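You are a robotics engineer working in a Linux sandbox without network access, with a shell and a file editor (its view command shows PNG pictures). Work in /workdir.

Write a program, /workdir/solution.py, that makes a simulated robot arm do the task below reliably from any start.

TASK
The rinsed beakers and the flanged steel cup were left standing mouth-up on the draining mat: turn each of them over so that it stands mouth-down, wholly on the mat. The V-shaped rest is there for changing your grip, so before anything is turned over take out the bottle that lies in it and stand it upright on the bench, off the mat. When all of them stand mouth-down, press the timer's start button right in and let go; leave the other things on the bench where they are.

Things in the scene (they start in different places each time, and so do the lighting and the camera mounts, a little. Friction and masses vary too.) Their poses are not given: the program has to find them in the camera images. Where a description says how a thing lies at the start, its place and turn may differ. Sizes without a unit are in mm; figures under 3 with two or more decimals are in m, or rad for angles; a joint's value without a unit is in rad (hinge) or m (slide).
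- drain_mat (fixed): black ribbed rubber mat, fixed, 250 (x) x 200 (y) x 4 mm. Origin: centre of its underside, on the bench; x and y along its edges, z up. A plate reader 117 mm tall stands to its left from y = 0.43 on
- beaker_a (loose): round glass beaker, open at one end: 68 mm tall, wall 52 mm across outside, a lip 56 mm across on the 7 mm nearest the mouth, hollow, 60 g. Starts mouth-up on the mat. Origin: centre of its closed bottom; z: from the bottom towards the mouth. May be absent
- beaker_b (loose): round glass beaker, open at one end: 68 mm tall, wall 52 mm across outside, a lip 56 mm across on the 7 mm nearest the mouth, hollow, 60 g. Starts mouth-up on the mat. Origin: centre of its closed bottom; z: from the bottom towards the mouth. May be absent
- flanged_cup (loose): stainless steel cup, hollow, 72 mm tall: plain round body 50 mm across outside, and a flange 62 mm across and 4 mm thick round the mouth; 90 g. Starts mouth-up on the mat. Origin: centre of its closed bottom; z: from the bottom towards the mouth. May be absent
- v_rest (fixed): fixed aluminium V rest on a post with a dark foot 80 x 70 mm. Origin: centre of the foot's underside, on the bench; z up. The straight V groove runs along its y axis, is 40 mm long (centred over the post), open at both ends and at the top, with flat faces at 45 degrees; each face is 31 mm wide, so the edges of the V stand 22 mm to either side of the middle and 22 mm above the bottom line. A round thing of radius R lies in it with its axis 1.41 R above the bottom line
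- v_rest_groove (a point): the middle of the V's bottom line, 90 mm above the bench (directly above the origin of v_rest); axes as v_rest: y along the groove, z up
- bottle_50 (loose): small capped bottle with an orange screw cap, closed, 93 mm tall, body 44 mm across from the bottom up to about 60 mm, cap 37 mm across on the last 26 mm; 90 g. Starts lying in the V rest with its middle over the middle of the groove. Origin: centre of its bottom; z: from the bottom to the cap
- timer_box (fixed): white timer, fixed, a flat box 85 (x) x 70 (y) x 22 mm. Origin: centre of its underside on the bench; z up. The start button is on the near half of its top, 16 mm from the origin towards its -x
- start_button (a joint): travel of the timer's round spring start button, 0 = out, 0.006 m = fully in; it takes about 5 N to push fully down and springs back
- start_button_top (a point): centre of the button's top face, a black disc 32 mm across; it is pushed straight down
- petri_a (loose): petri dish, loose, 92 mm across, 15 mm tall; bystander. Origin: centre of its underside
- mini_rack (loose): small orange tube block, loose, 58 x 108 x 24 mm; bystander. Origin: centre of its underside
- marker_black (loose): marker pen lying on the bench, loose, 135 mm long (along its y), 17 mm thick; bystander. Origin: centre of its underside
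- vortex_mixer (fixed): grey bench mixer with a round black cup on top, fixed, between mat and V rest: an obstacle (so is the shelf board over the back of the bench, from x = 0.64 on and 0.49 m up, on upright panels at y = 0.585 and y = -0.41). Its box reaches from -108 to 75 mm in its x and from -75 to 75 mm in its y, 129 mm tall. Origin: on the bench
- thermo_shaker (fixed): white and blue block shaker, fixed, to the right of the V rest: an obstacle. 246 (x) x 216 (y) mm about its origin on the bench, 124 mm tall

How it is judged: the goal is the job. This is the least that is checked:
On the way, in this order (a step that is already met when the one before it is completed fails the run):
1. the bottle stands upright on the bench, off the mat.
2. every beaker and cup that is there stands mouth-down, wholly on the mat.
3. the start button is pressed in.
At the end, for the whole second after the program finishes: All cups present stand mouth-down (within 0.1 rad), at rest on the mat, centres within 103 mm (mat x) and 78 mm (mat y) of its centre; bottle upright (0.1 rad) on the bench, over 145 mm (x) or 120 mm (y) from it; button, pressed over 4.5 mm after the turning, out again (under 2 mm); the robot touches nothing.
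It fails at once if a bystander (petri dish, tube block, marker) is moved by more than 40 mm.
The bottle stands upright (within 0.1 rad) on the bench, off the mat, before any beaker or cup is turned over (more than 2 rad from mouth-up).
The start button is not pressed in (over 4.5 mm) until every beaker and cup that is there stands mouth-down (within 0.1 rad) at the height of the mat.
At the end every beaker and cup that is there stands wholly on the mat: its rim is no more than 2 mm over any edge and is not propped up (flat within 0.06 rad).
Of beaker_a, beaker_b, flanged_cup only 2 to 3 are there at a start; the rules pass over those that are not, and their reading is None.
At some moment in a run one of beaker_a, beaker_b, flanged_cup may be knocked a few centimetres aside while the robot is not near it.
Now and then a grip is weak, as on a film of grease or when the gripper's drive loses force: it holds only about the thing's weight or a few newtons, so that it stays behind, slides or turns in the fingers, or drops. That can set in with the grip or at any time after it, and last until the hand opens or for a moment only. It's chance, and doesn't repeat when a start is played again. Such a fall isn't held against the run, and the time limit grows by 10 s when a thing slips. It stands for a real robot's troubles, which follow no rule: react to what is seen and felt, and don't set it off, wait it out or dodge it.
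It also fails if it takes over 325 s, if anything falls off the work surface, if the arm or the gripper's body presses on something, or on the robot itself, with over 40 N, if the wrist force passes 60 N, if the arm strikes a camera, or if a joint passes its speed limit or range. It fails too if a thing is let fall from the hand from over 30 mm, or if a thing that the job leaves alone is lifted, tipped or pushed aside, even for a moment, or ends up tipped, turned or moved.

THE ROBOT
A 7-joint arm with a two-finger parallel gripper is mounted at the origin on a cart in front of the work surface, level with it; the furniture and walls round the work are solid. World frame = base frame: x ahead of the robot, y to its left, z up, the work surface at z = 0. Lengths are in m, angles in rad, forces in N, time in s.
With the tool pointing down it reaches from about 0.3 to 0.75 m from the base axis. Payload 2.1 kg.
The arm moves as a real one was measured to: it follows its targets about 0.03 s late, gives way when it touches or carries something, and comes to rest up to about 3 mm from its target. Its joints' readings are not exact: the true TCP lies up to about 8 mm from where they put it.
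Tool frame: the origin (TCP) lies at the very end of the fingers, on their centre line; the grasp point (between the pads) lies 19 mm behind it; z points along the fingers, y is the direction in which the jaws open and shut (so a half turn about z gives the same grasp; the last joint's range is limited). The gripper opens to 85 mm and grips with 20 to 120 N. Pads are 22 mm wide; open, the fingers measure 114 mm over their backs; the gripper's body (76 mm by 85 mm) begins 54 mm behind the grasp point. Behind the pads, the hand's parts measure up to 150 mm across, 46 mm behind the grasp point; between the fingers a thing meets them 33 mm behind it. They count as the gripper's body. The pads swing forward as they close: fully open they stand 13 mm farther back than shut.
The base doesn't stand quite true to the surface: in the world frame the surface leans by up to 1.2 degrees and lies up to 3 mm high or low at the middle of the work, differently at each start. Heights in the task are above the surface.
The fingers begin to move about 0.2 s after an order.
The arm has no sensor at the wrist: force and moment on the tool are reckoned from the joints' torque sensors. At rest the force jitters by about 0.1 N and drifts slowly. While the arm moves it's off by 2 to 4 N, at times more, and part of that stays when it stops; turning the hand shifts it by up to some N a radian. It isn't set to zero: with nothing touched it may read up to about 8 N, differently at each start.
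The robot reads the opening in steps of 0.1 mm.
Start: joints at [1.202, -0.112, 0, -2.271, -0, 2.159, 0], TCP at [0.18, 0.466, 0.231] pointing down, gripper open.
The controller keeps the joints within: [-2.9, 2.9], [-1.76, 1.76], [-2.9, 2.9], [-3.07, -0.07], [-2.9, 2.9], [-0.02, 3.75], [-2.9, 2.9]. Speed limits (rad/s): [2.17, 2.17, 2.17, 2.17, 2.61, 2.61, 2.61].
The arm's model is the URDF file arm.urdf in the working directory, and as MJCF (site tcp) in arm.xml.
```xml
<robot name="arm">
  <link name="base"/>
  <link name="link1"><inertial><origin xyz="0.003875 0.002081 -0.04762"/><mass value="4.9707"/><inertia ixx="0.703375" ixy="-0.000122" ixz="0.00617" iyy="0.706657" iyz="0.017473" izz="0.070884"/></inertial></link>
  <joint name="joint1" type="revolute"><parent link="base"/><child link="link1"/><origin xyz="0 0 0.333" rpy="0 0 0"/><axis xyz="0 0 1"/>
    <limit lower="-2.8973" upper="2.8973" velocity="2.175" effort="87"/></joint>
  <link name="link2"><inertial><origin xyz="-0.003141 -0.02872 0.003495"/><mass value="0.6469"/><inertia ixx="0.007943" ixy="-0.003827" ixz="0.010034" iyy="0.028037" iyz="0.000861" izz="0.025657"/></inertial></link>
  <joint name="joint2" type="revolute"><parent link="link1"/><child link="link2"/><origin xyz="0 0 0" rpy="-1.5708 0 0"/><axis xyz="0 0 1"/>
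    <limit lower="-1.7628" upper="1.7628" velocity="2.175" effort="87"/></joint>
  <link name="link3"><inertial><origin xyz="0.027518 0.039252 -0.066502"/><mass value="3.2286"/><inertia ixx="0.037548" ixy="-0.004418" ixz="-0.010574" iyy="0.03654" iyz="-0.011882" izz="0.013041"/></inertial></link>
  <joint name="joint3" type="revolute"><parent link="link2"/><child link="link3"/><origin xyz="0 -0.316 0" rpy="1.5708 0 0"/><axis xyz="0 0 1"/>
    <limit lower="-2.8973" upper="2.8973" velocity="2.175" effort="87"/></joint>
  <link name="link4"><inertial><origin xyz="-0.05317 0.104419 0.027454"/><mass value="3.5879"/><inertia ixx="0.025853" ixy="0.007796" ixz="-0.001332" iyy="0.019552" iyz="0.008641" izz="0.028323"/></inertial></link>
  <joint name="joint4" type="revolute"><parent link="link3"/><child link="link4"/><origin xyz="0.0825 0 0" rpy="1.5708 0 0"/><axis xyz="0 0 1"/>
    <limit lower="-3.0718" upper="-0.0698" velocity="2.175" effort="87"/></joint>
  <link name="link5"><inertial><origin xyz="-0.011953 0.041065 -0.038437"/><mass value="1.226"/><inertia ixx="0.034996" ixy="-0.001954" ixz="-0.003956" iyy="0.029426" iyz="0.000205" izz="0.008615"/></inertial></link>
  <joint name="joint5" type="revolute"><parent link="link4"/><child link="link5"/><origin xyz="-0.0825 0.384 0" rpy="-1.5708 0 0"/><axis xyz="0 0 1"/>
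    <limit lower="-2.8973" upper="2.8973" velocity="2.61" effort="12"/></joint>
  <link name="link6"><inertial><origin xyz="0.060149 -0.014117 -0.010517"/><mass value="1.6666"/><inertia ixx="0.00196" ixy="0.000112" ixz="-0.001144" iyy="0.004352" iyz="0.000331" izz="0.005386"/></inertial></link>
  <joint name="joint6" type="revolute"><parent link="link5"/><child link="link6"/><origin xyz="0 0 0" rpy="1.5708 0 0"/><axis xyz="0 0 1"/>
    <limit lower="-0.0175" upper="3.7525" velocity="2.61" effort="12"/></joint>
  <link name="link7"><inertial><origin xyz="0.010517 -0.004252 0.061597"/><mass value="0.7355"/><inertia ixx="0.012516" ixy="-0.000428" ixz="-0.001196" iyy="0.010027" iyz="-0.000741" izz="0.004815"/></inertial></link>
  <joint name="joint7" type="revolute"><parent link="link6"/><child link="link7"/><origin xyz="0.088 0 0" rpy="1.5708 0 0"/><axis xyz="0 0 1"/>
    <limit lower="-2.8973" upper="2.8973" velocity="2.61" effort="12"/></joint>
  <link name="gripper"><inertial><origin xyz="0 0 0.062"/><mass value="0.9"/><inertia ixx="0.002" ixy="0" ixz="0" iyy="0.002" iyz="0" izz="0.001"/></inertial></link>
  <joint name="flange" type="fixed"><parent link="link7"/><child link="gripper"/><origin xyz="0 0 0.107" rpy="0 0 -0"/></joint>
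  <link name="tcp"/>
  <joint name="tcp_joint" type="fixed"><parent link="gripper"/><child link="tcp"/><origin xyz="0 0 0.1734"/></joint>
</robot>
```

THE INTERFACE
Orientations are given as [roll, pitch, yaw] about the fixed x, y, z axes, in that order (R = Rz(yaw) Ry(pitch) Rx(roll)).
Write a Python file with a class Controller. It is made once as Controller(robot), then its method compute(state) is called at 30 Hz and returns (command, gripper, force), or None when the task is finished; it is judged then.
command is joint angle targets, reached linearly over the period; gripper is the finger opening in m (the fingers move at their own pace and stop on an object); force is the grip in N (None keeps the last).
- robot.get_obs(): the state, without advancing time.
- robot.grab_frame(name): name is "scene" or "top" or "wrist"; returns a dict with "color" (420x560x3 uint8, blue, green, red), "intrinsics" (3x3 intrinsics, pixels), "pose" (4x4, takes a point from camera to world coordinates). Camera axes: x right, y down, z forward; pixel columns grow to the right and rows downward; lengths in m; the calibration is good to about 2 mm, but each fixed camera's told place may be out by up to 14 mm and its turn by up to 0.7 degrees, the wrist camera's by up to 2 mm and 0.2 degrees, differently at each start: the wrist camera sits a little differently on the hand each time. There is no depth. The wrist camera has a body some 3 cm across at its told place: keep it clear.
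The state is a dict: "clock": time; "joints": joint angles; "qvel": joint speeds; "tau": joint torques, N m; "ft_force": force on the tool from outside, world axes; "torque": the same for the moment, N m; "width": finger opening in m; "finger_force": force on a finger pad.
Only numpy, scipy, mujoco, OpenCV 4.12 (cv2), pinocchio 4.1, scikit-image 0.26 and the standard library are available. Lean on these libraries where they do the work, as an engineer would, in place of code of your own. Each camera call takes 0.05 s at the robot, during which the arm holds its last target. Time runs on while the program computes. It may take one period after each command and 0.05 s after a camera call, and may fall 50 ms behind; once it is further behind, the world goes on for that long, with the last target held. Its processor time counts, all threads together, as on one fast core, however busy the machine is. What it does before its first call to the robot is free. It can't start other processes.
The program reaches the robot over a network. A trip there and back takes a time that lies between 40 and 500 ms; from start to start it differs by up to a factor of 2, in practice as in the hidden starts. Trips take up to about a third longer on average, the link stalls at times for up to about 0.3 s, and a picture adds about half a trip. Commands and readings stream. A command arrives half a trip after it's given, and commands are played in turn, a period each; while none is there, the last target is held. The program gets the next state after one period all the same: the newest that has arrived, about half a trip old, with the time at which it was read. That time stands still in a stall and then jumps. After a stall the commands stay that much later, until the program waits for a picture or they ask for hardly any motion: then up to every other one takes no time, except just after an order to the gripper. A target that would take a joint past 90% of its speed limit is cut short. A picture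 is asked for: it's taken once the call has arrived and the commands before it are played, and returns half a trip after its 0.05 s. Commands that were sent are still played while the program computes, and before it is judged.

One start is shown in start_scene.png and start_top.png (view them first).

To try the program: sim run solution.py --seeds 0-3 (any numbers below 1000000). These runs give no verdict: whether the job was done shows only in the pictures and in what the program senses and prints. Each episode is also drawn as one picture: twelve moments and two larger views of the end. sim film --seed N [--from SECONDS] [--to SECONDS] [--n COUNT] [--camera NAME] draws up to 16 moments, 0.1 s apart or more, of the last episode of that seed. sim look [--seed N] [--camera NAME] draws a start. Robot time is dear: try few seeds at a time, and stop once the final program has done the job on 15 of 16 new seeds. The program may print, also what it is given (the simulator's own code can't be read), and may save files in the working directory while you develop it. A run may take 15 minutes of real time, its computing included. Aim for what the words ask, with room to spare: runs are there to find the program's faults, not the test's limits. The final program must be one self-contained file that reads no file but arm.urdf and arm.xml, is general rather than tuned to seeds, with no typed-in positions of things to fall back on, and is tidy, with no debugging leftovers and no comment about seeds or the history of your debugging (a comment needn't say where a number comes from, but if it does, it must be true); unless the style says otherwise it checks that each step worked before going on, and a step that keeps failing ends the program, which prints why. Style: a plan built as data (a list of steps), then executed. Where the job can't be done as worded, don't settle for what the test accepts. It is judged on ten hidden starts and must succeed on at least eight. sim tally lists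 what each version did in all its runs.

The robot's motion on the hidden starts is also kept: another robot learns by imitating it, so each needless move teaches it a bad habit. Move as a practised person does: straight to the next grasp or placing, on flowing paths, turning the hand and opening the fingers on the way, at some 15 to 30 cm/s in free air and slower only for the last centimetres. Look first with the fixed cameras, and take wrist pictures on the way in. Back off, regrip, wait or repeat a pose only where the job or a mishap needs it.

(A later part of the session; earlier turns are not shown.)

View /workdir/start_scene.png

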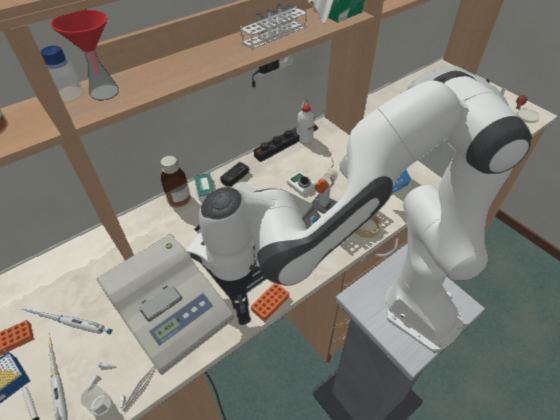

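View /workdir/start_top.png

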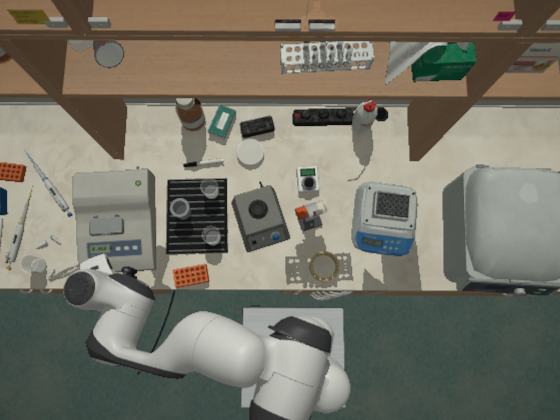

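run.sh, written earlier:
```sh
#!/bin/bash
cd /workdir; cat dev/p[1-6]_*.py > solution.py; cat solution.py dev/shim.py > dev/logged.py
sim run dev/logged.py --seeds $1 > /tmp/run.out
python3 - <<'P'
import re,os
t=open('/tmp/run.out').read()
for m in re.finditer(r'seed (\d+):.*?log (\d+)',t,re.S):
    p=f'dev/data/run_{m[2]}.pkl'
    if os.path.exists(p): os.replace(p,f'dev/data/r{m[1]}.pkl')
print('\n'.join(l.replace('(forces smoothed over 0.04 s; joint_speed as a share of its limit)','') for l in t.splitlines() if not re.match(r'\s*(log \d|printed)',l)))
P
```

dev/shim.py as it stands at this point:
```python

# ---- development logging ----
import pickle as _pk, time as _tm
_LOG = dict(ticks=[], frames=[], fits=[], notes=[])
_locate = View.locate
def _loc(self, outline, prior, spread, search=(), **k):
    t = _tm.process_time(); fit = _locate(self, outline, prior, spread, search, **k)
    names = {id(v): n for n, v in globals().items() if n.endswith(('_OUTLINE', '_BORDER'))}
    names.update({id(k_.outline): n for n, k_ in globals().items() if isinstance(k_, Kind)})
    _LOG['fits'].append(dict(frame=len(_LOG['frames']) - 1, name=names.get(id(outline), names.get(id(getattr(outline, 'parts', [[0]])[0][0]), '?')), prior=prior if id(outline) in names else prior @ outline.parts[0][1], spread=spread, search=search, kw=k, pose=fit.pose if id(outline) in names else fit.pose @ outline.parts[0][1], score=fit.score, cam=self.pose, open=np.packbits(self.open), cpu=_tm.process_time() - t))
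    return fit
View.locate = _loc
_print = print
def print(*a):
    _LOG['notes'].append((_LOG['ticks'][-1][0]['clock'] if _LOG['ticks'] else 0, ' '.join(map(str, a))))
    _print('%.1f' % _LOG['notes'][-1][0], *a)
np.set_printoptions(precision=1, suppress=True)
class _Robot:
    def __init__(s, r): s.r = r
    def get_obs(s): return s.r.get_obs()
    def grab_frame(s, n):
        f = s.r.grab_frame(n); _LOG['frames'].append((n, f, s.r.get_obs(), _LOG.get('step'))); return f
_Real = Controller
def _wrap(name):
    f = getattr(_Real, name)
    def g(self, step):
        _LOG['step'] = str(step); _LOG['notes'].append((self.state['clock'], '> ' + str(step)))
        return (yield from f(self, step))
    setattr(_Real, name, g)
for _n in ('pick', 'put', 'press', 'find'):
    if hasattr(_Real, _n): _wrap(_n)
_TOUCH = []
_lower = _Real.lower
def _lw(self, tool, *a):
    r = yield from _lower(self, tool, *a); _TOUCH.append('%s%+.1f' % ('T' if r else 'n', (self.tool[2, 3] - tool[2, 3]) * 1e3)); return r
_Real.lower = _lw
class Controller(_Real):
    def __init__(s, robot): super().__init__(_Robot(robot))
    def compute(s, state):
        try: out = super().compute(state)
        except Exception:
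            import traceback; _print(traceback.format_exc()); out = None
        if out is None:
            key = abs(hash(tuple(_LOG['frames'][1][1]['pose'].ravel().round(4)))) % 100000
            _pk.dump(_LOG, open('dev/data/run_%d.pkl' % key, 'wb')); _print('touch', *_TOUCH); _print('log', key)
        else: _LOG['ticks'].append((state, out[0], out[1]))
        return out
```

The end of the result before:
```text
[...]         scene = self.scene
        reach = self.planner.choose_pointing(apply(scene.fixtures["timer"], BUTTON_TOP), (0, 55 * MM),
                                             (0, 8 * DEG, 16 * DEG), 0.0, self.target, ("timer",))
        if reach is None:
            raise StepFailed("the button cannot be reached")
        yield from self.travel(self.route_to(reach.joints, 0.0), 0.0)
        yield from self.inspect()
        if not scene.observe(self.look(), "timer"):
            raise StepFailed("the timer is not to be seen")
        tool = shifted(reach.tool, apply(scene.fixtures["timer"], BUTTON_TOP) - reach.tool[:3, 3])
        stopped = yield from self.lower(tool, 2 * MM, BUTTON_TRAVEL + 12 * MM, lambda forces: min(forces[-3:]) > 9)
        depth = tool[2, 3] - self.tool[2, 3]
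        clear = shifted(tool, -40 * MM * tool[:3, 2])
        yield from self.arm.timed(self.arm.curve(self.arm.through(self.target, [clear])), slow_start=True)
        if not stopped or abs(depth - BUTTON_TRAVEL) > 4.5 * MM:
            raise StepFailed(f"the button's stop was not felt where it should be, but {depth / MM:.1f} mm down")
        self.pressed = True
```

```bash
cd /workdir && sed -i 's/def _loc(self, outline, prior, spread, search=(), \*\*k):/def _loc(self, outline, prior, spread, search=(), *a, **k):/; s/fit = _locate(self, outline, prior, spread, search, \*\*k)/fit = _locate(self, outline, prior, spread, search, *a, **k)/' dev/shim.py && cat dev/show.py dev/sig.py dev/b.py && dev/run.sh 3
```

```text
exec(open('solution.py').read()+open('dev/util.py').read())
np.set_printoptions(precision=1,suppress=True)
ims=[];lab=[]
for arg in sys.argv[1:]:
  sd,fr=arg.split(':');L=pickle.load(open(f'dev/data/r{sd}.pkl','rb'));N=len(L['frames'])
  idx=[]
  for t in fr.split(','):
    if t[0]=='t': idx.append(int(np.argmin([abs(f[2]['clock']-float(t[1:])) for f in L['frames']])))
    elif '..' in t: a,b=map(int,t.split('..'));idx+=list(range(a%N,b%N+1))
    else: idx.append(int(t)%N)
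  for i in idx:
    n,f,st,step=L['frames'][i]
    fits=[x for x in L['fits'] if x['frame']==i and x['name']!='?'][-4:]
    v=View(f);items=[]
    for x in fits:
        o=globals()[x['name']];o=getattr(o,'outline',o);items.append((o,v.pose@np.linalg.inv(x['cam'])@x['pose']));D=offset_of(x['pose'],x['prior'])
        print(sd,i,f"{st['clock']:.1f}",step,x['name'][:8],f"{x['score']:.2f}",D[:3]*1e3,D[3:]/DEG)
    ims.append(draw(v,items,(0,0,560,420),1));lab.append(f'{sd}:{i} {step}')
sheet(ims,3,(560,420),'/tmp/a.png',lab)
import pickle,sys,numpy as np
for s in sys.argv[1:]:
    L=pickle.load(open(f'dev/data/r{s}.pkl','rb'));T=L['ticks'];seg=[];print('seed',s)
    for st,q,w in T+[(T[-1][0],0,1)]:
        if w==0 and (seg or st['finger_force']>5): seg.append((st['clock'],st['width']*1e3,st['finger_force']))
        elif seg:
            a=np.array(seg);b=a[6:] if len(a)>8 else a;odd=np.ptp(b[:,1])>.6 or b[:,2].min()<25
            print(f'  {a[0,0]:.1f}-{a[-1,0]:.1f} w {b[:,1].min():.1f}..{b[:,1].max():.1f} f {b[:,2].min():.0f}..{b[:,2].max():.0f}',' '.join(f'{t:.1f}:{w:.1f}/{f:.0f}' for t,w,f in a[::4]) if odd and a[0,1]>5 else '',end='\n' if odd else ';');seg=[]
    print()
exec(''.join(open('dev/'+n+'.py').read() for n in ('p1_base','p2_fit','p3_things','p4_arm','p5_plan','util')))
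np.set_printoptions(precision=2)
arm=Arm()
def desc(r):
    z=r.tool[:3,2];return f"t{angle_between(z,-UP)/DEG:.0f} l{azimuth_of(-z)/DEG:4.0f} {'U' if r.tool[2,0]<0 else 'D'} c{r.clearance*1e3:2.0f} q7 {r.joints[6]:4.1f}"
V=len(sys.argv)>1
_p=print
def print(*a,**k):
    if V or str(a[0])=='FAILED': _p(*a,**k)
for i in (map(int,sys.argv[1:]) if sys.argv[1:] else range(16)):
    f=pickle.load(open(f'dev/data/f{i}.pkl','rb'));S=Scene(arm,View(f['top']));q=f['st']['joints'];print('seed',i,end='')
    order=sorted(S.cups,key=lambda c:min((g.cost for g in S.best_grips(c)),default=9))
    tot=0;cpu=0;mc=1;mz=0
    try:
      for th,goal in [(S.bottle,'bench')]+[(c,g) for c in order for g in ('rest','mat')]:
        t=time.process_time()
        g,p=S.choose_grip(th,goal,q);t1=time.process_time()
        S.arrange();T=arm.tool_pose(q);a=arm.timed(arm.route(arm.through(q,[shifted(T,.03*UP-.03*T[:3,2])]),g.joints),True);t2=time.process_time()
        held=np.linalg.inv(g.tool)@th.pose;th.place='hand';S.arrange(load=(th.kind,held),opening=.052)
        q=arm.solve(g.tool,g.joints);path=arm.route(arm.through(q,[shifted(g.tool,.045*UP)]),p.joints);b=arm.timed(path,True)
        th.pose=p.tool@held;th.place=goal;q=arm.solve(p.tool,p.joints)
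        tot+=(len(a)+len(b))/30;cpu=max(cpu,time.process_time()-t);mc=min(mc,g.clearance,p.clearance);mz=max(mz,*(arm.tool_pose(j)[2,3] for j in path))
        if goal=='rest': print('\n  ',th.kind.name[0],f'{th.home[0]*1e3:4.0f}',end='')
        print(f' |{t1-t:.2f} {len(a)/30:.1f}s',desc(g),f'> {len(b)/30:.1f}s',desc(p),end='')
        if goal=='mat': print((apply(np.linalg.inv(S.fixtures['mat']),th.position)[:2]*1e3).round(),end='')
        if goal=='bench': print((th.position[:2]*1e3).round(),end='')
    except StepFailed as e: print('FAILED',e,end='')
    _p(f' [{i}] moves {tot:.1f}s cpu {cpu:.2f} minclr {mc*1e3:.0f} zmax {mz:.2f}')
seed 3: ran (72.77 s, 3.05 s of it while the program computed)
  peaks : {'wrist_N': 10.81, 'joint_speed': 0.65}
    13.8 put steel cup (into the V rest): it has been felt to slip in the fingers
    16.1 put steel cup (into the V rest): it had to be put back on the mat instead
    71.2 Done: the bottle is upright, the cups are mouth-down on the mat and the button was pressed.
    touch T+2.8 n-12.6 T+0.7 T-0.7 T-0.1 T-1.1 T-1.2 T-1.2 T-5.4
seed 3 drawn, picture: /workdir/pics/film_31_3.png
1 run
```

View /workdir/pics/film_31_3.png

```bash
cd /workdir && python3 dev/sig.py 3; python3 - <<'P'
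import pickle
L=pickle.load(open('dev/data/r3.pkl','rb'))
print(*['%.1f %s'%n for n in L['notes']],sep='\n')
P
python3 dev/show.py 3:t13.8,t16,t20
```

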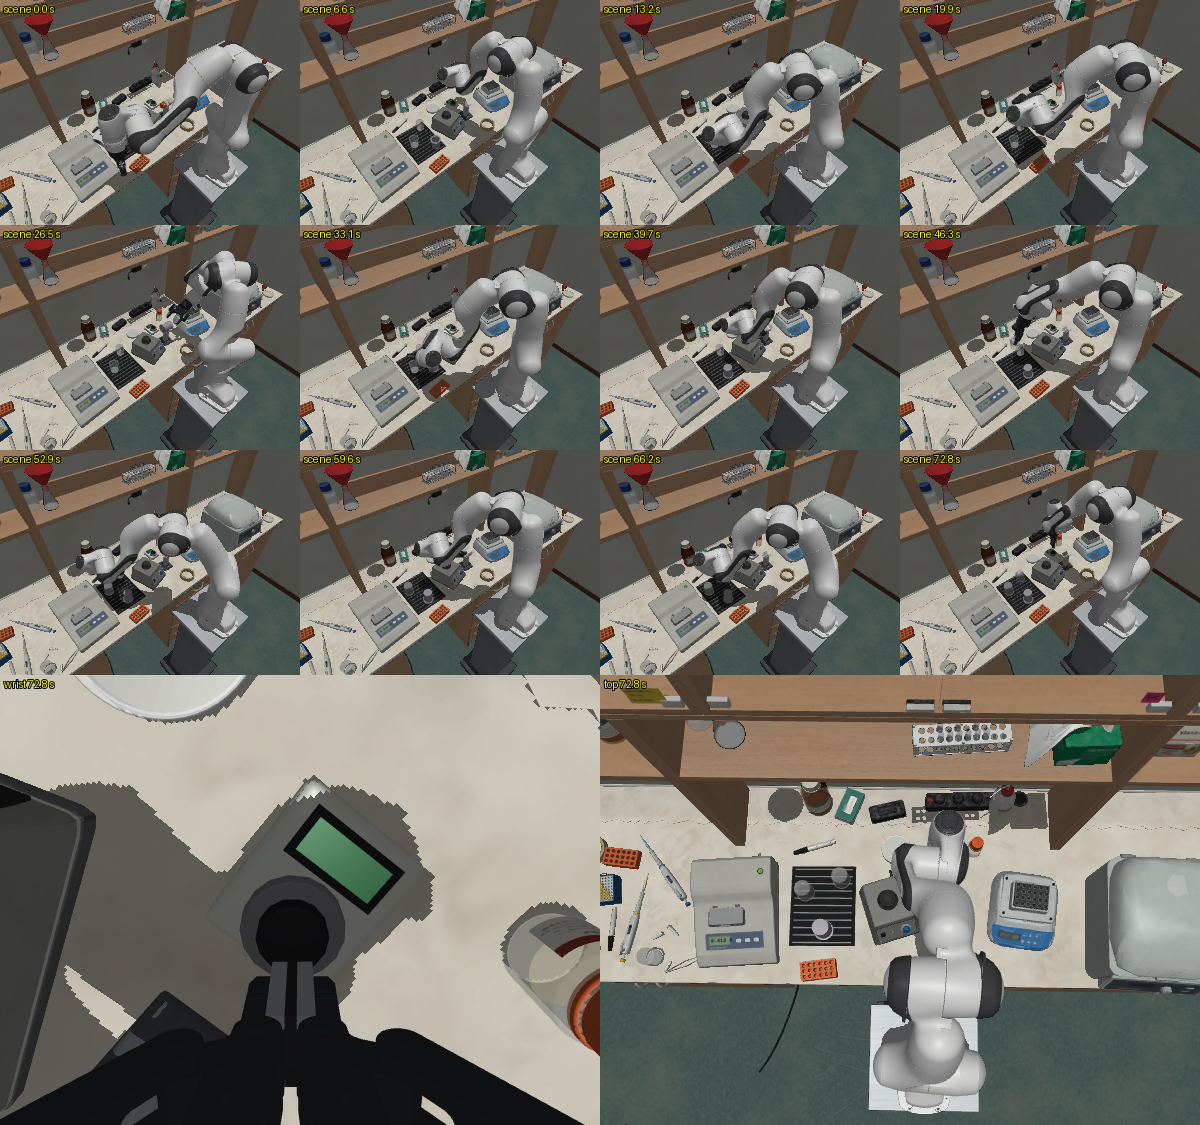

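```text
seed 3
  4.6-8.5 w 36.0..36.0 f 36..37 ;  13.3-15.6 w 59.6..60.3 f 5..41 13.3:59.7/38 13.5:59.7/38 13.6:60.3/9 13.7:60.3/6 14.2:60.1/6 14.4:60.1/6 14.5:60.1/6 14.6:60.1/6 14.8:60.1/6 14.9:60.1/7 14.9:60.1/7 15.2:60.3/6 15.3:60.3/6 15.4:60.3/6 15.6:60.3/6
  18.8-23.0 w 59.6..59.6 f 39..39 ;  27.2-31.1 w 59.8..59.8 f 40..40 ;  35.3-39.8 w 51.5..51.5 f 36..37 ;  44.0-48.3 w 49.9..49.9 f 38..39 ;  52.3-56.8 w 52.4..52.4 f 36..37 ;  61.1-65.6 w 49.6..49.6 f 37..38 ;  70.4-71.2 w 0.0..0.0 f 0..3 

0.0 > pick bottle (upright on the bench)
4.3 > put bottle (upright on the bench)
9.2 > pick steel cup (into the V rest)
13.0 > put steel cup (into the V rest)
13.8 put steel cup (into the V rest): it has been felt to slip in the fingers
16.1 put steel cup (into the V rest): it had to be put back on the mat instead
16.4 > pick steel cup (into the V rest)
18.6 > put steel cup (into the V rest)
23.4 > pick steel cup (mouth-down on the mat)
26.9 > put steel cup (mouth-down on the mat)
31.7 > pick beaker (into the V rest)
35.0 > put beaker (into the V rest)
40.2 > pick beaker (mouth-down on the mat)
43.7 > put beaker (mouth-down on the mat)
49.0 > pick beaker (into the V rest)
52.0 > put beaker (into the V rest)
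57.3 > pick beaker (mouth-down on the mat)
60.8 > put beaker (mouth-down on the mat)
66.3 > press
71.2 Done: the bottle is upright, the cups are mouth-down on the mat and the button was pressed.
3 6 14.0 put steel cup (into the V rest) STEEL_CU 0.29 [ 1.6  0.1 -4.6] [ 0.4 -2.   0. ]
3 6 14.0 put steel cup (into the V rest) STEEL_CU 0.52 [ 0.8  0.2 -8.7] [ 0.6  0.3 -0. ]
3 6 14.0 put steel cup (into the V rest) STEEL_CU 0.52 [-0.  0. -0.] [-0. -0. -0.]
3 7 16.4 put steel cup (into the V rest) MAT_OUTL 0.35 [ 0.5  0.3 -0.1] [-0.1 -0.2 -0. ]
3 7 16.4 put steel cup (into the V rest) STEEL_CU 0.49 [-0.4  0.7 -1.4] [ 0.  -0.1 -0. ]
3 9 21.8 put steel cup (into the V rest) STEEL_CU 0.41 [-0.5 -0.4  0.3] [-0.3  0.2  0. ]
3 9 21.8 put steel cup (into the V rest) REST_OUT 0.23 [-0.7 -0.  -0.2] [ 0.  0. -0.]
```

```bash
cd /workdir && dev/run.sh 4-7; python3 dev/sig.py 4 5 6 7
```

```text
seed 4: ran (66.59 s, 1.56 s of it while the program computed)
  peaks : {'wrist_N': 13.08, 'joint_speed': 0.68}
    65.0 Done: the bottle is upright, the cups are mouth-down on the mat and the button was pressed.
    touch T+0.9 T+0.2 T-3.4 T+0.1 T-2.1 T+0.0 T-1.2 T-4.3
seed 5: ran (75.24 s, 3.53 s of it while the program computed)
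  peaks : {'wrist_N': 10.35, 'joint_speed': 0.69}
    30.9 put steel cup (into the V rest): it has been felt to slip in the fingers
    33.1 put steel cup (into the V rest): it had to be put back on the mat instead
    73.7 Done: the bottle is upright, the cups are mouth-down on the mat and the button was pressed.
    touch T-0.9 T+0.4 T-0.0 n-13.8 T-0.9 T-1.9 T-0.4 T-0.6 T-4.6
seed 6: ran (65.39 s, 1.97 s of it while the program computed)
  peaks : {'wrist_N': 19.54, 'joint_speed': 0.65}
    21.6 put steel cup (mouth-down on the mat): it has been felt to slip in the fingers
    40.8 put beaker (mouth-down on the mat): it has moved in the fingers
    63.9 Done: the bottle is upright, the cups are mouth-down on the mat and the button was pressed.
    touch T+3.0 T-0.1 T-0.3 T+0.9 T+0.8 T+1.3 T-3.0 T-5.8
seed 7: ran (69.63 s, 1.9 s of it while the program computed)
  peaks : {'wrist_N': 14.27, 'joint_speed': 0.66}
    5.6 put bottle (upright on the bench): it has been felt to slip in the fingers
    33.6 put beaker (into the V rest): it has moved in the fingers
    68.0 Done: the bottle is upright, the cups are mouth-down on the mat and the button was pressed.
    touch T+1.3 T-1.3 T+0.2 T-0.2 T+0.5 T+2.2 T-0.2 T-5.9
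seed 4 drawn, picture: /workdir/pics/film_35_4.png
seed 5 drawn, picture: /workdir/pics/film_35_5.png
seed 6 drawn, picture: /workdir/pics/film_35_6.png
seed 7 drawn, picture: /workdir/pics/film_35_7.png
4 run
seed 4
  4.7-8.8 w 36.1..36.1 f 37..37 ;  13.4-17.7 w 52.3..52.3 f 36..37 ;  22.0-26.4 w 49.6..50.1 f 14..37 22.0:49.6/40 22.1:49.6/37 22.2:49.6/37 22.4:49.6/37 22.5:49.6/37 22.6:49.6/37 22.8:49.6/37 22.9:49.6/37 23.0:49.6/37 23.2:49.6/37 23.3:49.6/37 23.4:49.6/37 23.6:49.6/37 23.7:49.6/37 23.8:49.6/37 24.0:49.6/37 24.1:49.6/37 24.2:49.6/37 24.4:49.6/37 24.5:49.6/37 25.1:49.6/37 25.2:50.0/19 25.3:50.1/15 25.5:50.1/15 25.6:50.1/15 25.7:50.1/15 25.9:50.1/15 26.0:50.1/15 26.1:50.1/15 26.3:50.1/15 26.4:49.6/36
  30.2-34.7 w 52.1..52.1 f 37..37 ;  39.3-43.8 w 49.2..49.2 f 37..38 ;  47.1-51.2 w 60.0..60.0 f 38..39 ;  55.3-59.7 w 59.9..60.0 f 38..39 ;  64.2-65.0 w 0.0..0.0 f 0..6 

seed 5
  4.8-9.2 w 36.1..36.1 f 37..37 ;  13.7-18.0 w 52.2..52.2 f 36..37 ;  22.7-26.9 w 49.3..49.3 f 36..37 ;  30.6-32.7 w 59.7..60.4 f 3..34 30.6:61.3/35 30.7:61.1/38 30.8:60.3/10 30.9:60.4/4 31.5:60.4/3 31.7:60.4/3 31.8:60.4/3 31.9:60.4/4 32.1:60.4/4 32.2:60.4/4 32.3:60.4/4 32.5:60.4/4 32.6:60.4/4 32.7:60.4/4
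  38.4-42.8 w 61.3..61.3 f 38..39 ;  46.8-51.3 w 61.4..61.4 f 38..39 ;  55.2-59.5 w 52.1..52.1 f 36..37 ;  64.1-68.4 w 49.6..49.6 f 36..37 ;  73.0-73.7 w 0.0..0.0 f 0..3 

seed 6
  4.8-8.1 w 36.0..36.0 f 36..37 ;  11.9-16.1 w 60.5..60.5 f 38..39 ;  20.5-25.2 w 59.5..60.6 f 38..40 20.5:60.6/38 20.6:60.6/38 20.7:60.6/38 20.9:60.6/38 21.0:60.6/38 21.1:60.6/38 21.3:60.6/38 21.4:60.6/38 21.5:59.5/39 21.7:59.5/39 22.2:59.5/39 22.3:59.5/39 22.4:59.5/39 22.6:59.5/39 22.7:59.5/39 22.8:59.5/39 23.0:59.5/39 23.1:59.5/39 23.2:59.5/39 23.4:59.5/39 23.5:59.5/39 23.6:59.5/39 23.8:59.5/39 24.1:59.5/39 24.2:59.5/39 24.4:59.5/39 24.5:59.5/39 24.6:59.5/39 24.8:59.5/39 24.9:59.5/39 25.1:59.5/39 25.2:59.5/40
  29.3-33.4 w 51.9..51.9 f 36..37 ;  37.6-42.5 w 49.6..49.6 f 36..37 ;  45.8-49.9 w 51.4..51.9 f 26..37 ;  54.0-58.3 w 49.7..49.7 f 38..38 ;  62.9-63.9 w 0.0..0.0 f 0..10 

seed 7
  5.2-9.5 w 35.9..37.0 f 7..38 5.2:36.0/36 5.3:36.0/36 5.5:36.8/14 5.6:37.0/8 6.1:35.9/37 6.2:35.9/37 6.3:35.9/37 6.5:35.9/37 6.6:35.9/37 6.8:35.9/37 6.9:35.9/37 7.0:35.9/37 7.2:35.9/37 7.3:35.9/37 7.4:35.9/37 7.5:35.9/37 7.7:35.9/37 7.8:35.9/37 8.0:35.9/37 8.3:35.9/37 8.4:35.9/37 8.6:35.9/37 8.7:35.9/37 8.8:35.9/37 8.9:35.9/37 9.1:35.9/37 9.2:35.9/37 9.4:35.9/37 9.5:35.9/38
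  13.9-18.1 w 61.3..61.3 f 38..39 ;  22.6-26.6 w 61.3..61.3 f 38..39 ;  30.7-36.1 w 52.2..52.2 f 37..37 ;  40.6-45.3 w 49.7..49.7 f 39..40 ;  49.5-53.7 w 52.1..52.1 f 37..37 ;  58.0-62.7 w 49.6..49.6 f 38..39 ;  67.2-68.0 w 0.0..0.0 f 0..7
```

```bash
cd /workdir && cat > dev/ends.py <<'P'
import sys,glob,re,cv2,numpy as np
ims=[]
for s in sys.argv[1:]:
    f=max(glob.glob(f'pics/film_*_{s}.png'),key=lambda p:int(p.split('_')[1]))
    im=cv2.imread(f);top=im[675:,600:][100:330,130:450];top=cv2.resize(top,None,fx=2,fy=2,interpolation=cv2.INTER_CUBIC)
    cv2.putText(top,s,(5,25),0,.9,(0,255,255),2);ims.append(top)
while len(ims)%2: ims.append(0*ims[0])
cv2.imwrite('/tmp/e.png',np.vstack([np.hstack(ims[i:i+2]) for i in range(0,len(ims),2)]))
P
python3 dev/ends.py 4 5 6 7; python3 dev/show.py 6:t40.8,t42,t43.5 7:t33.6,t35,t37
```

View /tmp/e.png

View /tmp/a.png

```text
6 18 41.1 put beaker (mouth-down on the mat) BEAKER 0.17 [ 2.7 -0.8 -4.8] [ 1.3  4.3 -0. ]
6 18 41.1 put beaker (mouth-down on the mat) BEAKER 0.26 [ 2.  -0.  -7.2] [ 0.2 -0.6  0. ]
6 18 41.1 put beaker (mouth-down on the mat) BEAKER 0.35 [-3.3 -0.5 -2.2] [-0.1  0.7 -0. ]
6 18 41.1 put beaker (mouth-down on the mat) BEAKER 0.17 [ 2.7 -0.8 -4.8] [ 1.3  4.3 -0. ]
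6 18 41.1 put beaker (mouth-down on the mat) BEAKER 0.26 [ 2.  -0.  -7.2] [ 0.2 -0.6  0. ]
6 18 41.1 put beaker (mouth-down on the mat) BEAKER 0.35 [-3.3 -0.5 -2.2] [-0.1  0.7 -0. ]
6 19 43.1 put beaker (mouth-down on the mat) MAT_OUTL 0.38 [-0.4 -0.7  0.8] [-0.2  0.1  0. ]
6 19 43.1 put beaker (mouth-down on the mat) BEAKER 0.52 [ 0.  -0.6 -0.1] [ 0.   0.1 -0. ]
7 14 33.9 put beaker (into the V rest) BEAKER 0.17 [0.  0.3 2. ] [0.1 4.4 0. ]
7 14 33.9 put beaker (into the V rest) BEAKER 0.24 [11.8  4.  10.9] [  7.6 -19.1   9.5]
7 14 33.9 put beaker (into the V rest) BEAKER 0.36 [-0.6 -0.9  0.2] [-3.1  1.6  0. ]
7 15 34.9 put beaker (into the V rest) BEAKER 0.37 [-1.   1.4  0.1] [ 1.5  1.6 -0. ]
7 15 34.9 put beaker (into the V rest) REST_OUT 0.42 [-0.2  0.1 -0.2] [-0.  0.  0.]
```

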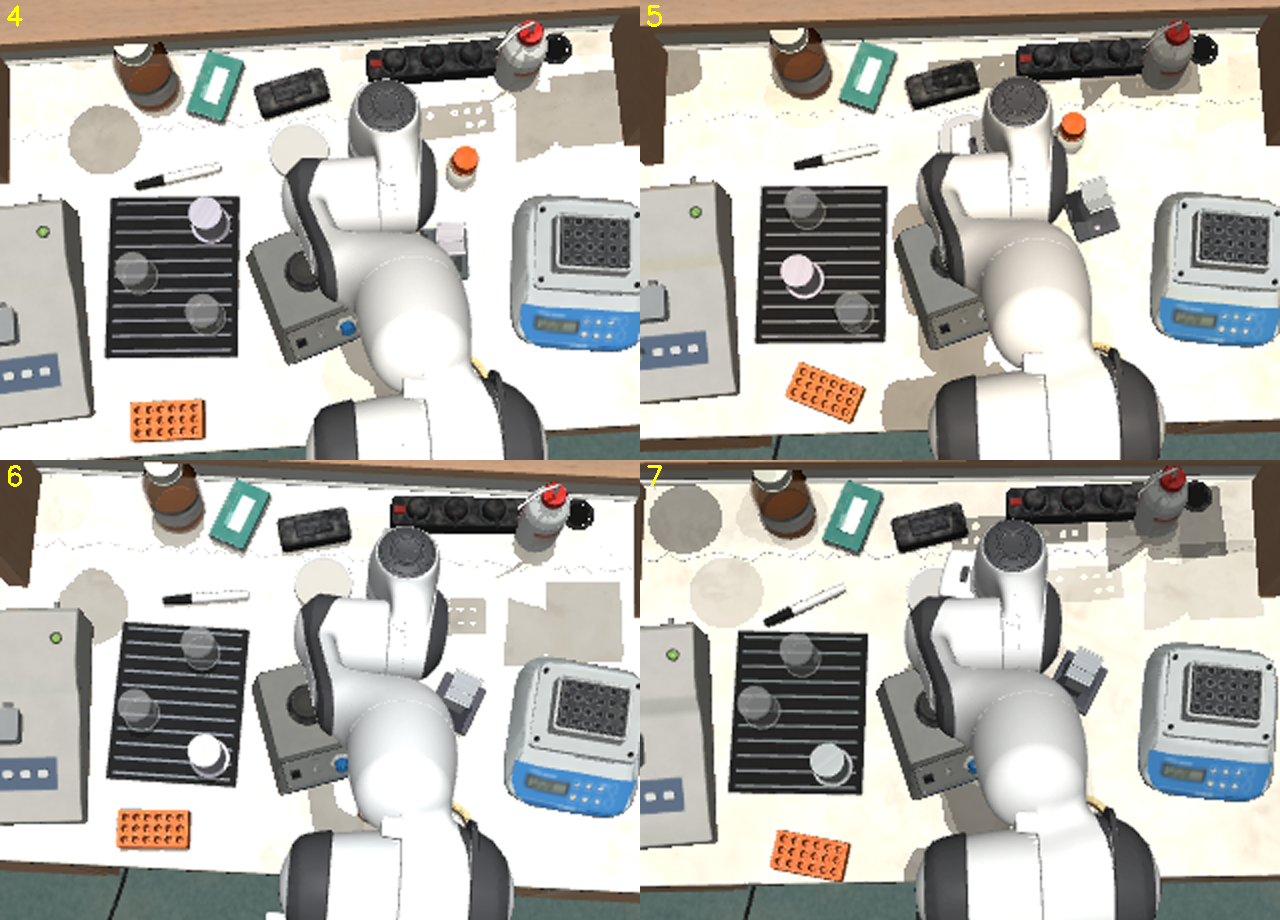

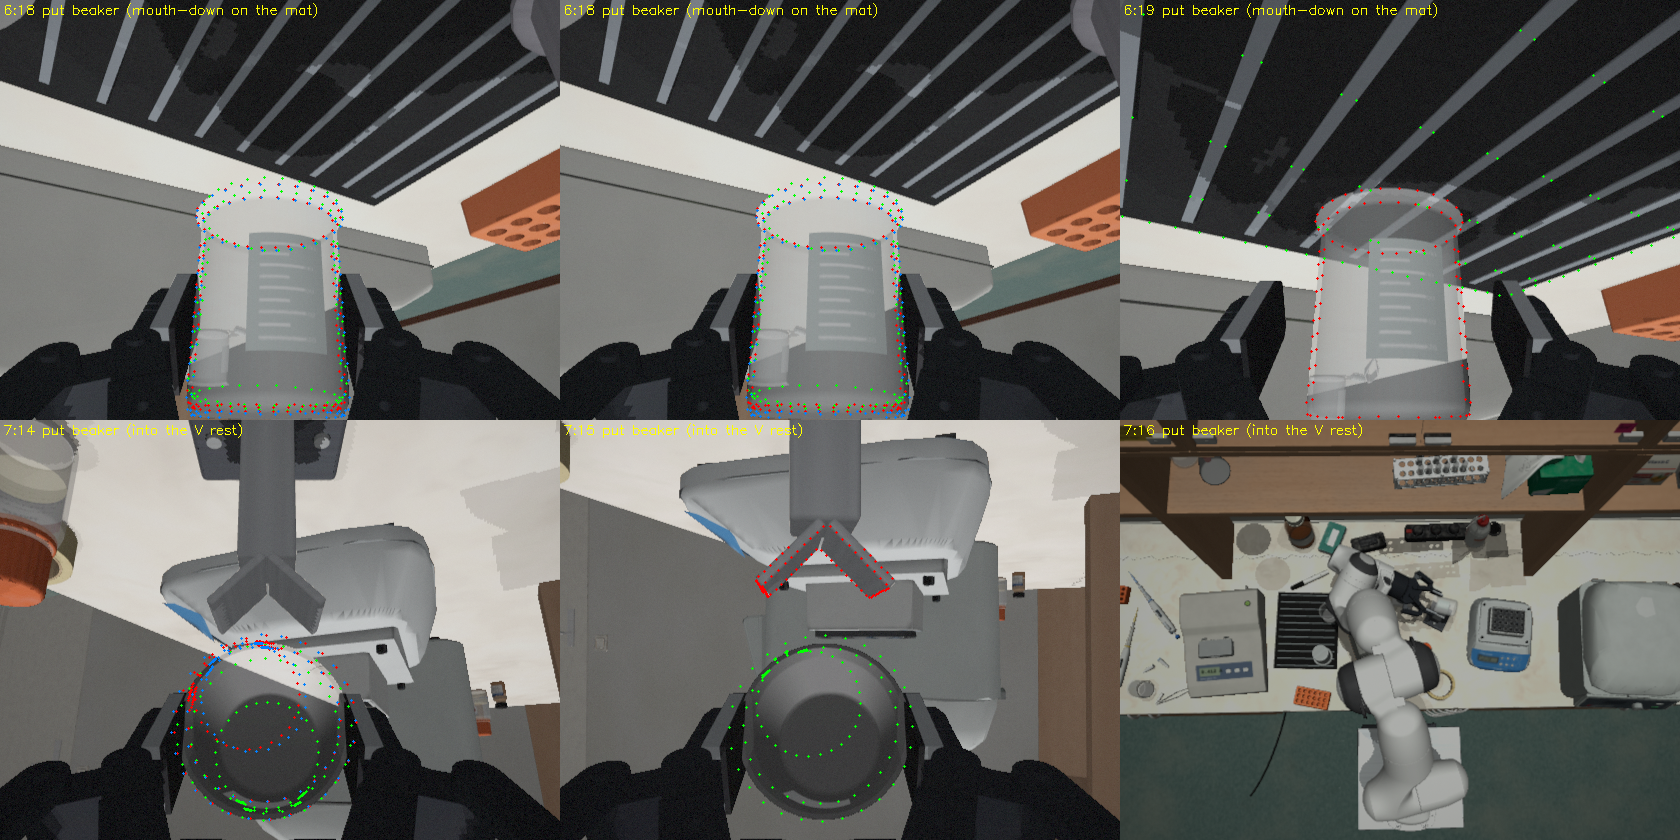

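```bash
cd /workdir && cat dev/util.py; cat > dev/fits.py <<'P'
exec(open('solution.py').read()+open('dev/util.py').read())
np.set_printoptions(precision=1,suppress=True,sign=' ')
pat=sys.argv[1]
for sd in sys.argv[2:]:
    L=pickle.load(open(f'dev/data/r{sd}.pkl','rb'))
    for i,(n,f,st,step) in enumerate(L['frames']):
        if n!='wrist' or not step or pat not in step: continue
        out=[]
        for x in [x for x in L['fits'] if x['frame']==i]:
            D=offset_of(x['pose'],x['prior']);out.append(f"{x['name'][:3]} {x['score']:.2f} "+' '.join(f'{d:.0f}' for d in D[:3]*1e3)+'/'+' '.join(f'{d:.0f}' for d in D[3:5]/DEG))
        up='U' if f['pose'][2,3]>Arm.forward(A:=globals().get('A') or Arm(),st['joints'])[2,3]+.12 else 'D'
        print(sd,f'{i:2d}',step.split(' (')[0][:8],step.split('(')[-1][:4],up,f"w{st['width']*1e3:.0f}",' | '.join(out))
P
python3 dev/fits.py beaker 3 4 5 6 7
```

```text
import pickle,cv2,numpy as np,time,sys
np.set_printoptions(precision=4,suppress=True,linewidth=150)
def draw(view,items,box=None,k=4,pad=25):
    allp=[]
    for o,p in items:
        pts,px,_,n,f,seen=[a[0] for a in view.trace(o,p[None])];allp.append((px[seen],n[seen]))
    if box is None:
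        P=np.vstack([a for a,_ in allp]+[np.array([[280,210]])]*(sum(len(a) for a,_ in allp)==0));lo=np.maximum(P.min(0)-pad,0).astype(int);hi=np.minimum(P.max(0)+pad,[560,420]).astype(int)
    else: lo,hi=np.array(box[:2]),np.array(box[2:])
    im=cv2.resize(view.color[lo[1]:hi[1],lo[0]:hi[0]],None,fx=k,fy=k,interpolation=cv2.INTER_CUBIC)
    for j,(px,n) in enumerate(allp):
        for p in px: cv2.circle(im,tuple(((p-lo+.5)*k-.5).round().astype(int).tolist()),1,[(0,255,0),(0,0,255),(255,128,0),(255,0,255),(0,255,255)][j%5],-1)
    return im
def sheet(ims,cols,size,path='/tmp/a.png',labels=None):
    out=[]
    for j,im in enumerate(ims):
        s=min(size[0]/im.shape[1],size[1]/im.shape[0]);im=cv2.resize(im,None,fx=s,fy=s,interpolation=cv2.INTER_AREA if s<1 else cv2.INTER_LINEAR)
        c=np.zeros((size[1],size[0],3),np.uint8);c[:im.shape[0],:im.shape[1]]=im[:size[1],:size[0]]
        if labels: cv2.putText(c,labels[j],(3,14),0,.45,(0,255,255),1)
        out.append(c)
    while len(out)%cols: out.append(out[0]*0)
    cv2.imwrite(path,np.vstack([np.hstack(out[i:i+cols]) for i in range(0,len(out),cols)]))
def rect(view,P,z,half,k,g=10):
    X,Y=np.meshgrid(np.arange(half,-half,-1/k),np.arange(half,-half,-1/k),indexing='ij')
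    uv=view.project(apply(P,np.stack([X,Y,X*0+z],-1)*1e-3)).astype('f');im=cv2.remap(view.color,uv,None,cv2.INTER_CUBIC)
    n=int(half//g)
    for a in range(-n,n+1):
        for b in range(-n,n+1): cv2.circle(im,(int((half-a*g)*k),int((half-b*g)*k)),3 if a==0 or b==0 else 1,(0,0,255),-1)
    return im
3 15 pick bea into D w72 MAT 0.49 2 -2 1/-0 -0 | BEA 0.63 -1 -1 0/-0 0
3 16 put beak into U w52 BEA 0.52 -2 -1 -1/1 1 | RES 0.23 -0 -0 -0/0 0
3 18 pick bea mout U w72 RES 0.36 2 -6 0/-0 -0 | BEA 0.43 -1 -0 8/-0 1
3 20 put beak mout D w50 BEA 0.48 -1 -0 -0/-0 -1 | MAT 0.49 -2 0 -0/0 0
3 21 put beak mout D w72 MAT 0.45 -0 -0 0/-0 -0 | BEA 0.59 0 1 -0/-0 0
3 22 pick bea into U w72 MAT 0.44 1 0 0/-0 -0 | BEA 0.50 -0 -2 -1/1 0
3 23 put beak into D w52 BEA 0.27 -0 0 -2/1 -2 | BEA 0.21 21 0 18/0 -98 | BEA 0.19 -2 0 0/-0 -0 | RES 0.33 0 1 1/-0 -0
3 25 pick bea mout U w72 RES 0.45 -0 0 -0/-0 -0 | BEA 0.44 1 0 9/0 -1
3 27 put beak mout D w50 BEA 0.46 -0 0 -1/-0 -0 | MAT 0.38 -0 1 -0/0 0
3 28 put beak mout D w72 MAT 0.39 0 0 -0/0 0 | BEA 0.54 -1 -1 -1/0 0
4  5 pick bea into D w72 MAT 0.63 -7 6 -2/0 0 | BEA 0.59 -3 -1 1/0 -0
4  6 put beak into U w52 BEA 0.46 -3 -0 -1/-0 0 | RES 0.20 -0 -0 0/0 0
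4  8 pick bea mout U w72 RES 0.49 6 -4 2/-0 -0 | BEA 0.37 -0 0 6/-0 -0
4 10 put beak mout D w50 BEA 0.32 1 0 0/-0 -0 | BEA 0.36 -1 1 -1/-0 -1 | BEA 0.32 2 -0 1/-0 0 | MAT 0.44 -1 -0 1/0 0
4 11 put beak mout D w72 MAT 0.49 0 0 1/-0 0 | BEA 0.38 -4 -2 -1/0 -0
4 12 pick bea into D w72 MAT 0.53 -1 0 1/0 0 | BEA 0.56 -2 -0 1/0 -0
4 13 put beak into U w52 BEA 0.45 -2 0 -1/-0 0 | RES 0.21 -0 -0 0/0 0
4 15 pick bea mout U w72 RES 0.44 0 -1 1/-0 0 | BEA 0.39 0 -0 4/-0 -0
4 17 put beak mout D w49 BEA 0.34 1 0 2/0 3 | MAT 0.52 1 -1 1/-0 -0
4 18 put beak mout D w72 MAT 0.51 -0 -1 0/-0 -0 | BEA 0.55 -0 4 -0/-0 0
5  5 pick bea into D w72 MAT 0.52 -2 9 0/1 0 | BEA 0.65 -3 -3 0/0 -0
5  6 put beak into U w52 BEA 0.47 -2 -1 -1/-0 0 | RES 0.21 -0 0 -0/0 0
5  8 pick bea mout U w72 RES 0.47 4 -0 2/0 -0 | BEA 0.33 -0 -0 3/-0 1
5 10 put beak mout D w49 BEA 0.39 -2 0 0/-0 1 | MAT 0.48 -0 0 0/0 0
5 11 put beak mout D w72 MAT 0.47 0 0 0/0 -0 | BEA 0.45 -0 -0 -0/0 -0
5 22 pick bea into D w72 MAT 0.49 0 1 -0/0 -0 | BEA 0.59 -1 -1 0/-0 -0
5 23 put beak into U w52 BEA 0.47 -2 -0 -0/-1 -0 | RES 0.21 -1 -0 -0/0 0
5 25 pick bea mout U w72 RES 0.57 -0 0 0/-0 0 | BEA 0.44 0 0 2/0 1
5 27 put beak mout D w50 BEA 0.46 -0 -0 1/0 0 | MAT 0.36 -1 0 1/0 0
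5 28 put beak mout D w72 MAT 0.43 -1 -0 0/-0 0 | BEA 0.41 0 0 0/-0 0
6 13 pick bea into U w72 MAT 0.47 0 -0 0/-0 0 | BEA 0.60 -1 -1 1/0 0
6 14 put beak into D w52 BEA 0.35 1 -1 -1/-1 -2 | RES 0.53 -0 -0 -1/0 0
6 16 pick bea mout U w72 RES 0.44 0 -0 0/0 0 | BEA 0.33 1 1 10/0 0
6 18 put beak mout D w50 BEA 0.17 3 -1 -5/1 4 | BEA 0.26 2 -0 -7/0 -1 | BEA 0.35 -3 -1 -2/-0 1
6 19 put beak mout D w72 MAT 0.38 -0 -1 1/-0 0 | BEA 0.52 0 -1 -0/0 0
6 20 pick bea into D w72 MAT 0.61 -0 -0 1/-0 0 | BEA 0.63 0 -1 1/0 0
6 21 put beak into U w51 BEA 0.43 -5 3 -2/5 4 | RES 0.27 -0 -0 0/0 0
6 23 pick bea mout D w72 RES 0.44 0 -0 0/0 -0 | BEA 0.40 1 0 4/-0 0
6 25 put beak mout U w50 BEA 0.38 -0 -0 1/0 0 | MAT 0.00 0 -0 -5/0 0
6 26 put beak mout U w72 MAT 0.30 -1 0 -1/-0 0 | BEA 0.32 -2 -0 -2/-0 -1
7 13 pick bea into U w72 MAT 0.54 0 -1 0/-0 -0 | BEA 0.45 -1 -3 0/1 1
7 14 put beak into D w52 BEA 0.17 0 0 2/0 4 | BEA 0.24 12 4 11/8 -19 | BEA 0.36 -1 -1 0/-3 2
7 15 put beak into D w52 BEA 0.37 -1 1 0/2 2 | RES 0.42 -0 0 -0/-0 0
7 17 pick bea mout U w72 RES 0.42 0 -1 0/0 -0 | BEA 0.46 -0 -0 -8/-0 2
7 19 put beak mout D w50 BEA 0.52 -1 0 -0/-0 1 | MAT 0.48 1 -1 1/-0 -0
7 20 put beak mout D w72 MAT 0.44 -0 -1 1/-0 -0 | BEA 0.61 0 -1 -1/-0 -0
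7 21 pick bea into U w72 MAT 0.38 -0 2 -1/0 -0 | BEA 0.59 -2 -2 0/0 -0
7 22 put beak into D w52 BEA 0.36 -1 0 2/1 -1 | RES 0.46 -0 -0 -1/-0 0
7 24 pick bea mout U w72 RES 0.40 0 -0 0/-0 0 | BEA 0.42 0 0 1/0 -0
7 26 put beak mout D w50 BEA 0.44 0 0 -0/-0 -2 | MAT 0.51 -0 -0 1/0 0
7 27 put beak mout D w72 MAT 0.46 -0 -0 0/0 0 | BEA 0.59 0 1 -1/-0 0
```

```bash
cd /workdir && cat > /tmp/z.py <<'P'
exec(open('solution.py').read()+open('dev/util.py').read())
ims=[];lab=[]
for a in sys.argv[1:]:
    sd,i,k=map(int,a.split(':'));L=pickle.load(open(f'dev/data/r{sd}.pkl','rb'));n,f,st,step=L['frames'][i]
    x=[x for x in L['fits'] if x['frame']==i and x['name'] in('BEAKER','STEEL_CUP','BOTTLE')][k];v=View(f);o=globals()[x['name']].outline
    P=v.pose@np.linalg.inv(x['cam'])@x['pose']
    px=v.trace(o,P[None])[1][0];c=(px.min(0)+px.max(0))/2;h=np.ptp(px,axis=0).max()/2+20
    box=np.clip([c[0]-h,c[1]-h,c[0]+h,c[1]+h],0,[560,420,560,420]).astype(int)
    ims+=[draw(v,[],box,3),draw(v,[(o,P)],box,3)];lab+=[a,'']
sheet(ims,4,(420,420),'/tmp/a.png',lab)
P
python3 /tmp/z.py 6:16:0 3:25:0 7:14:0 3:23:0 6:14:0 7:22:0
```

View /tmp/a.png

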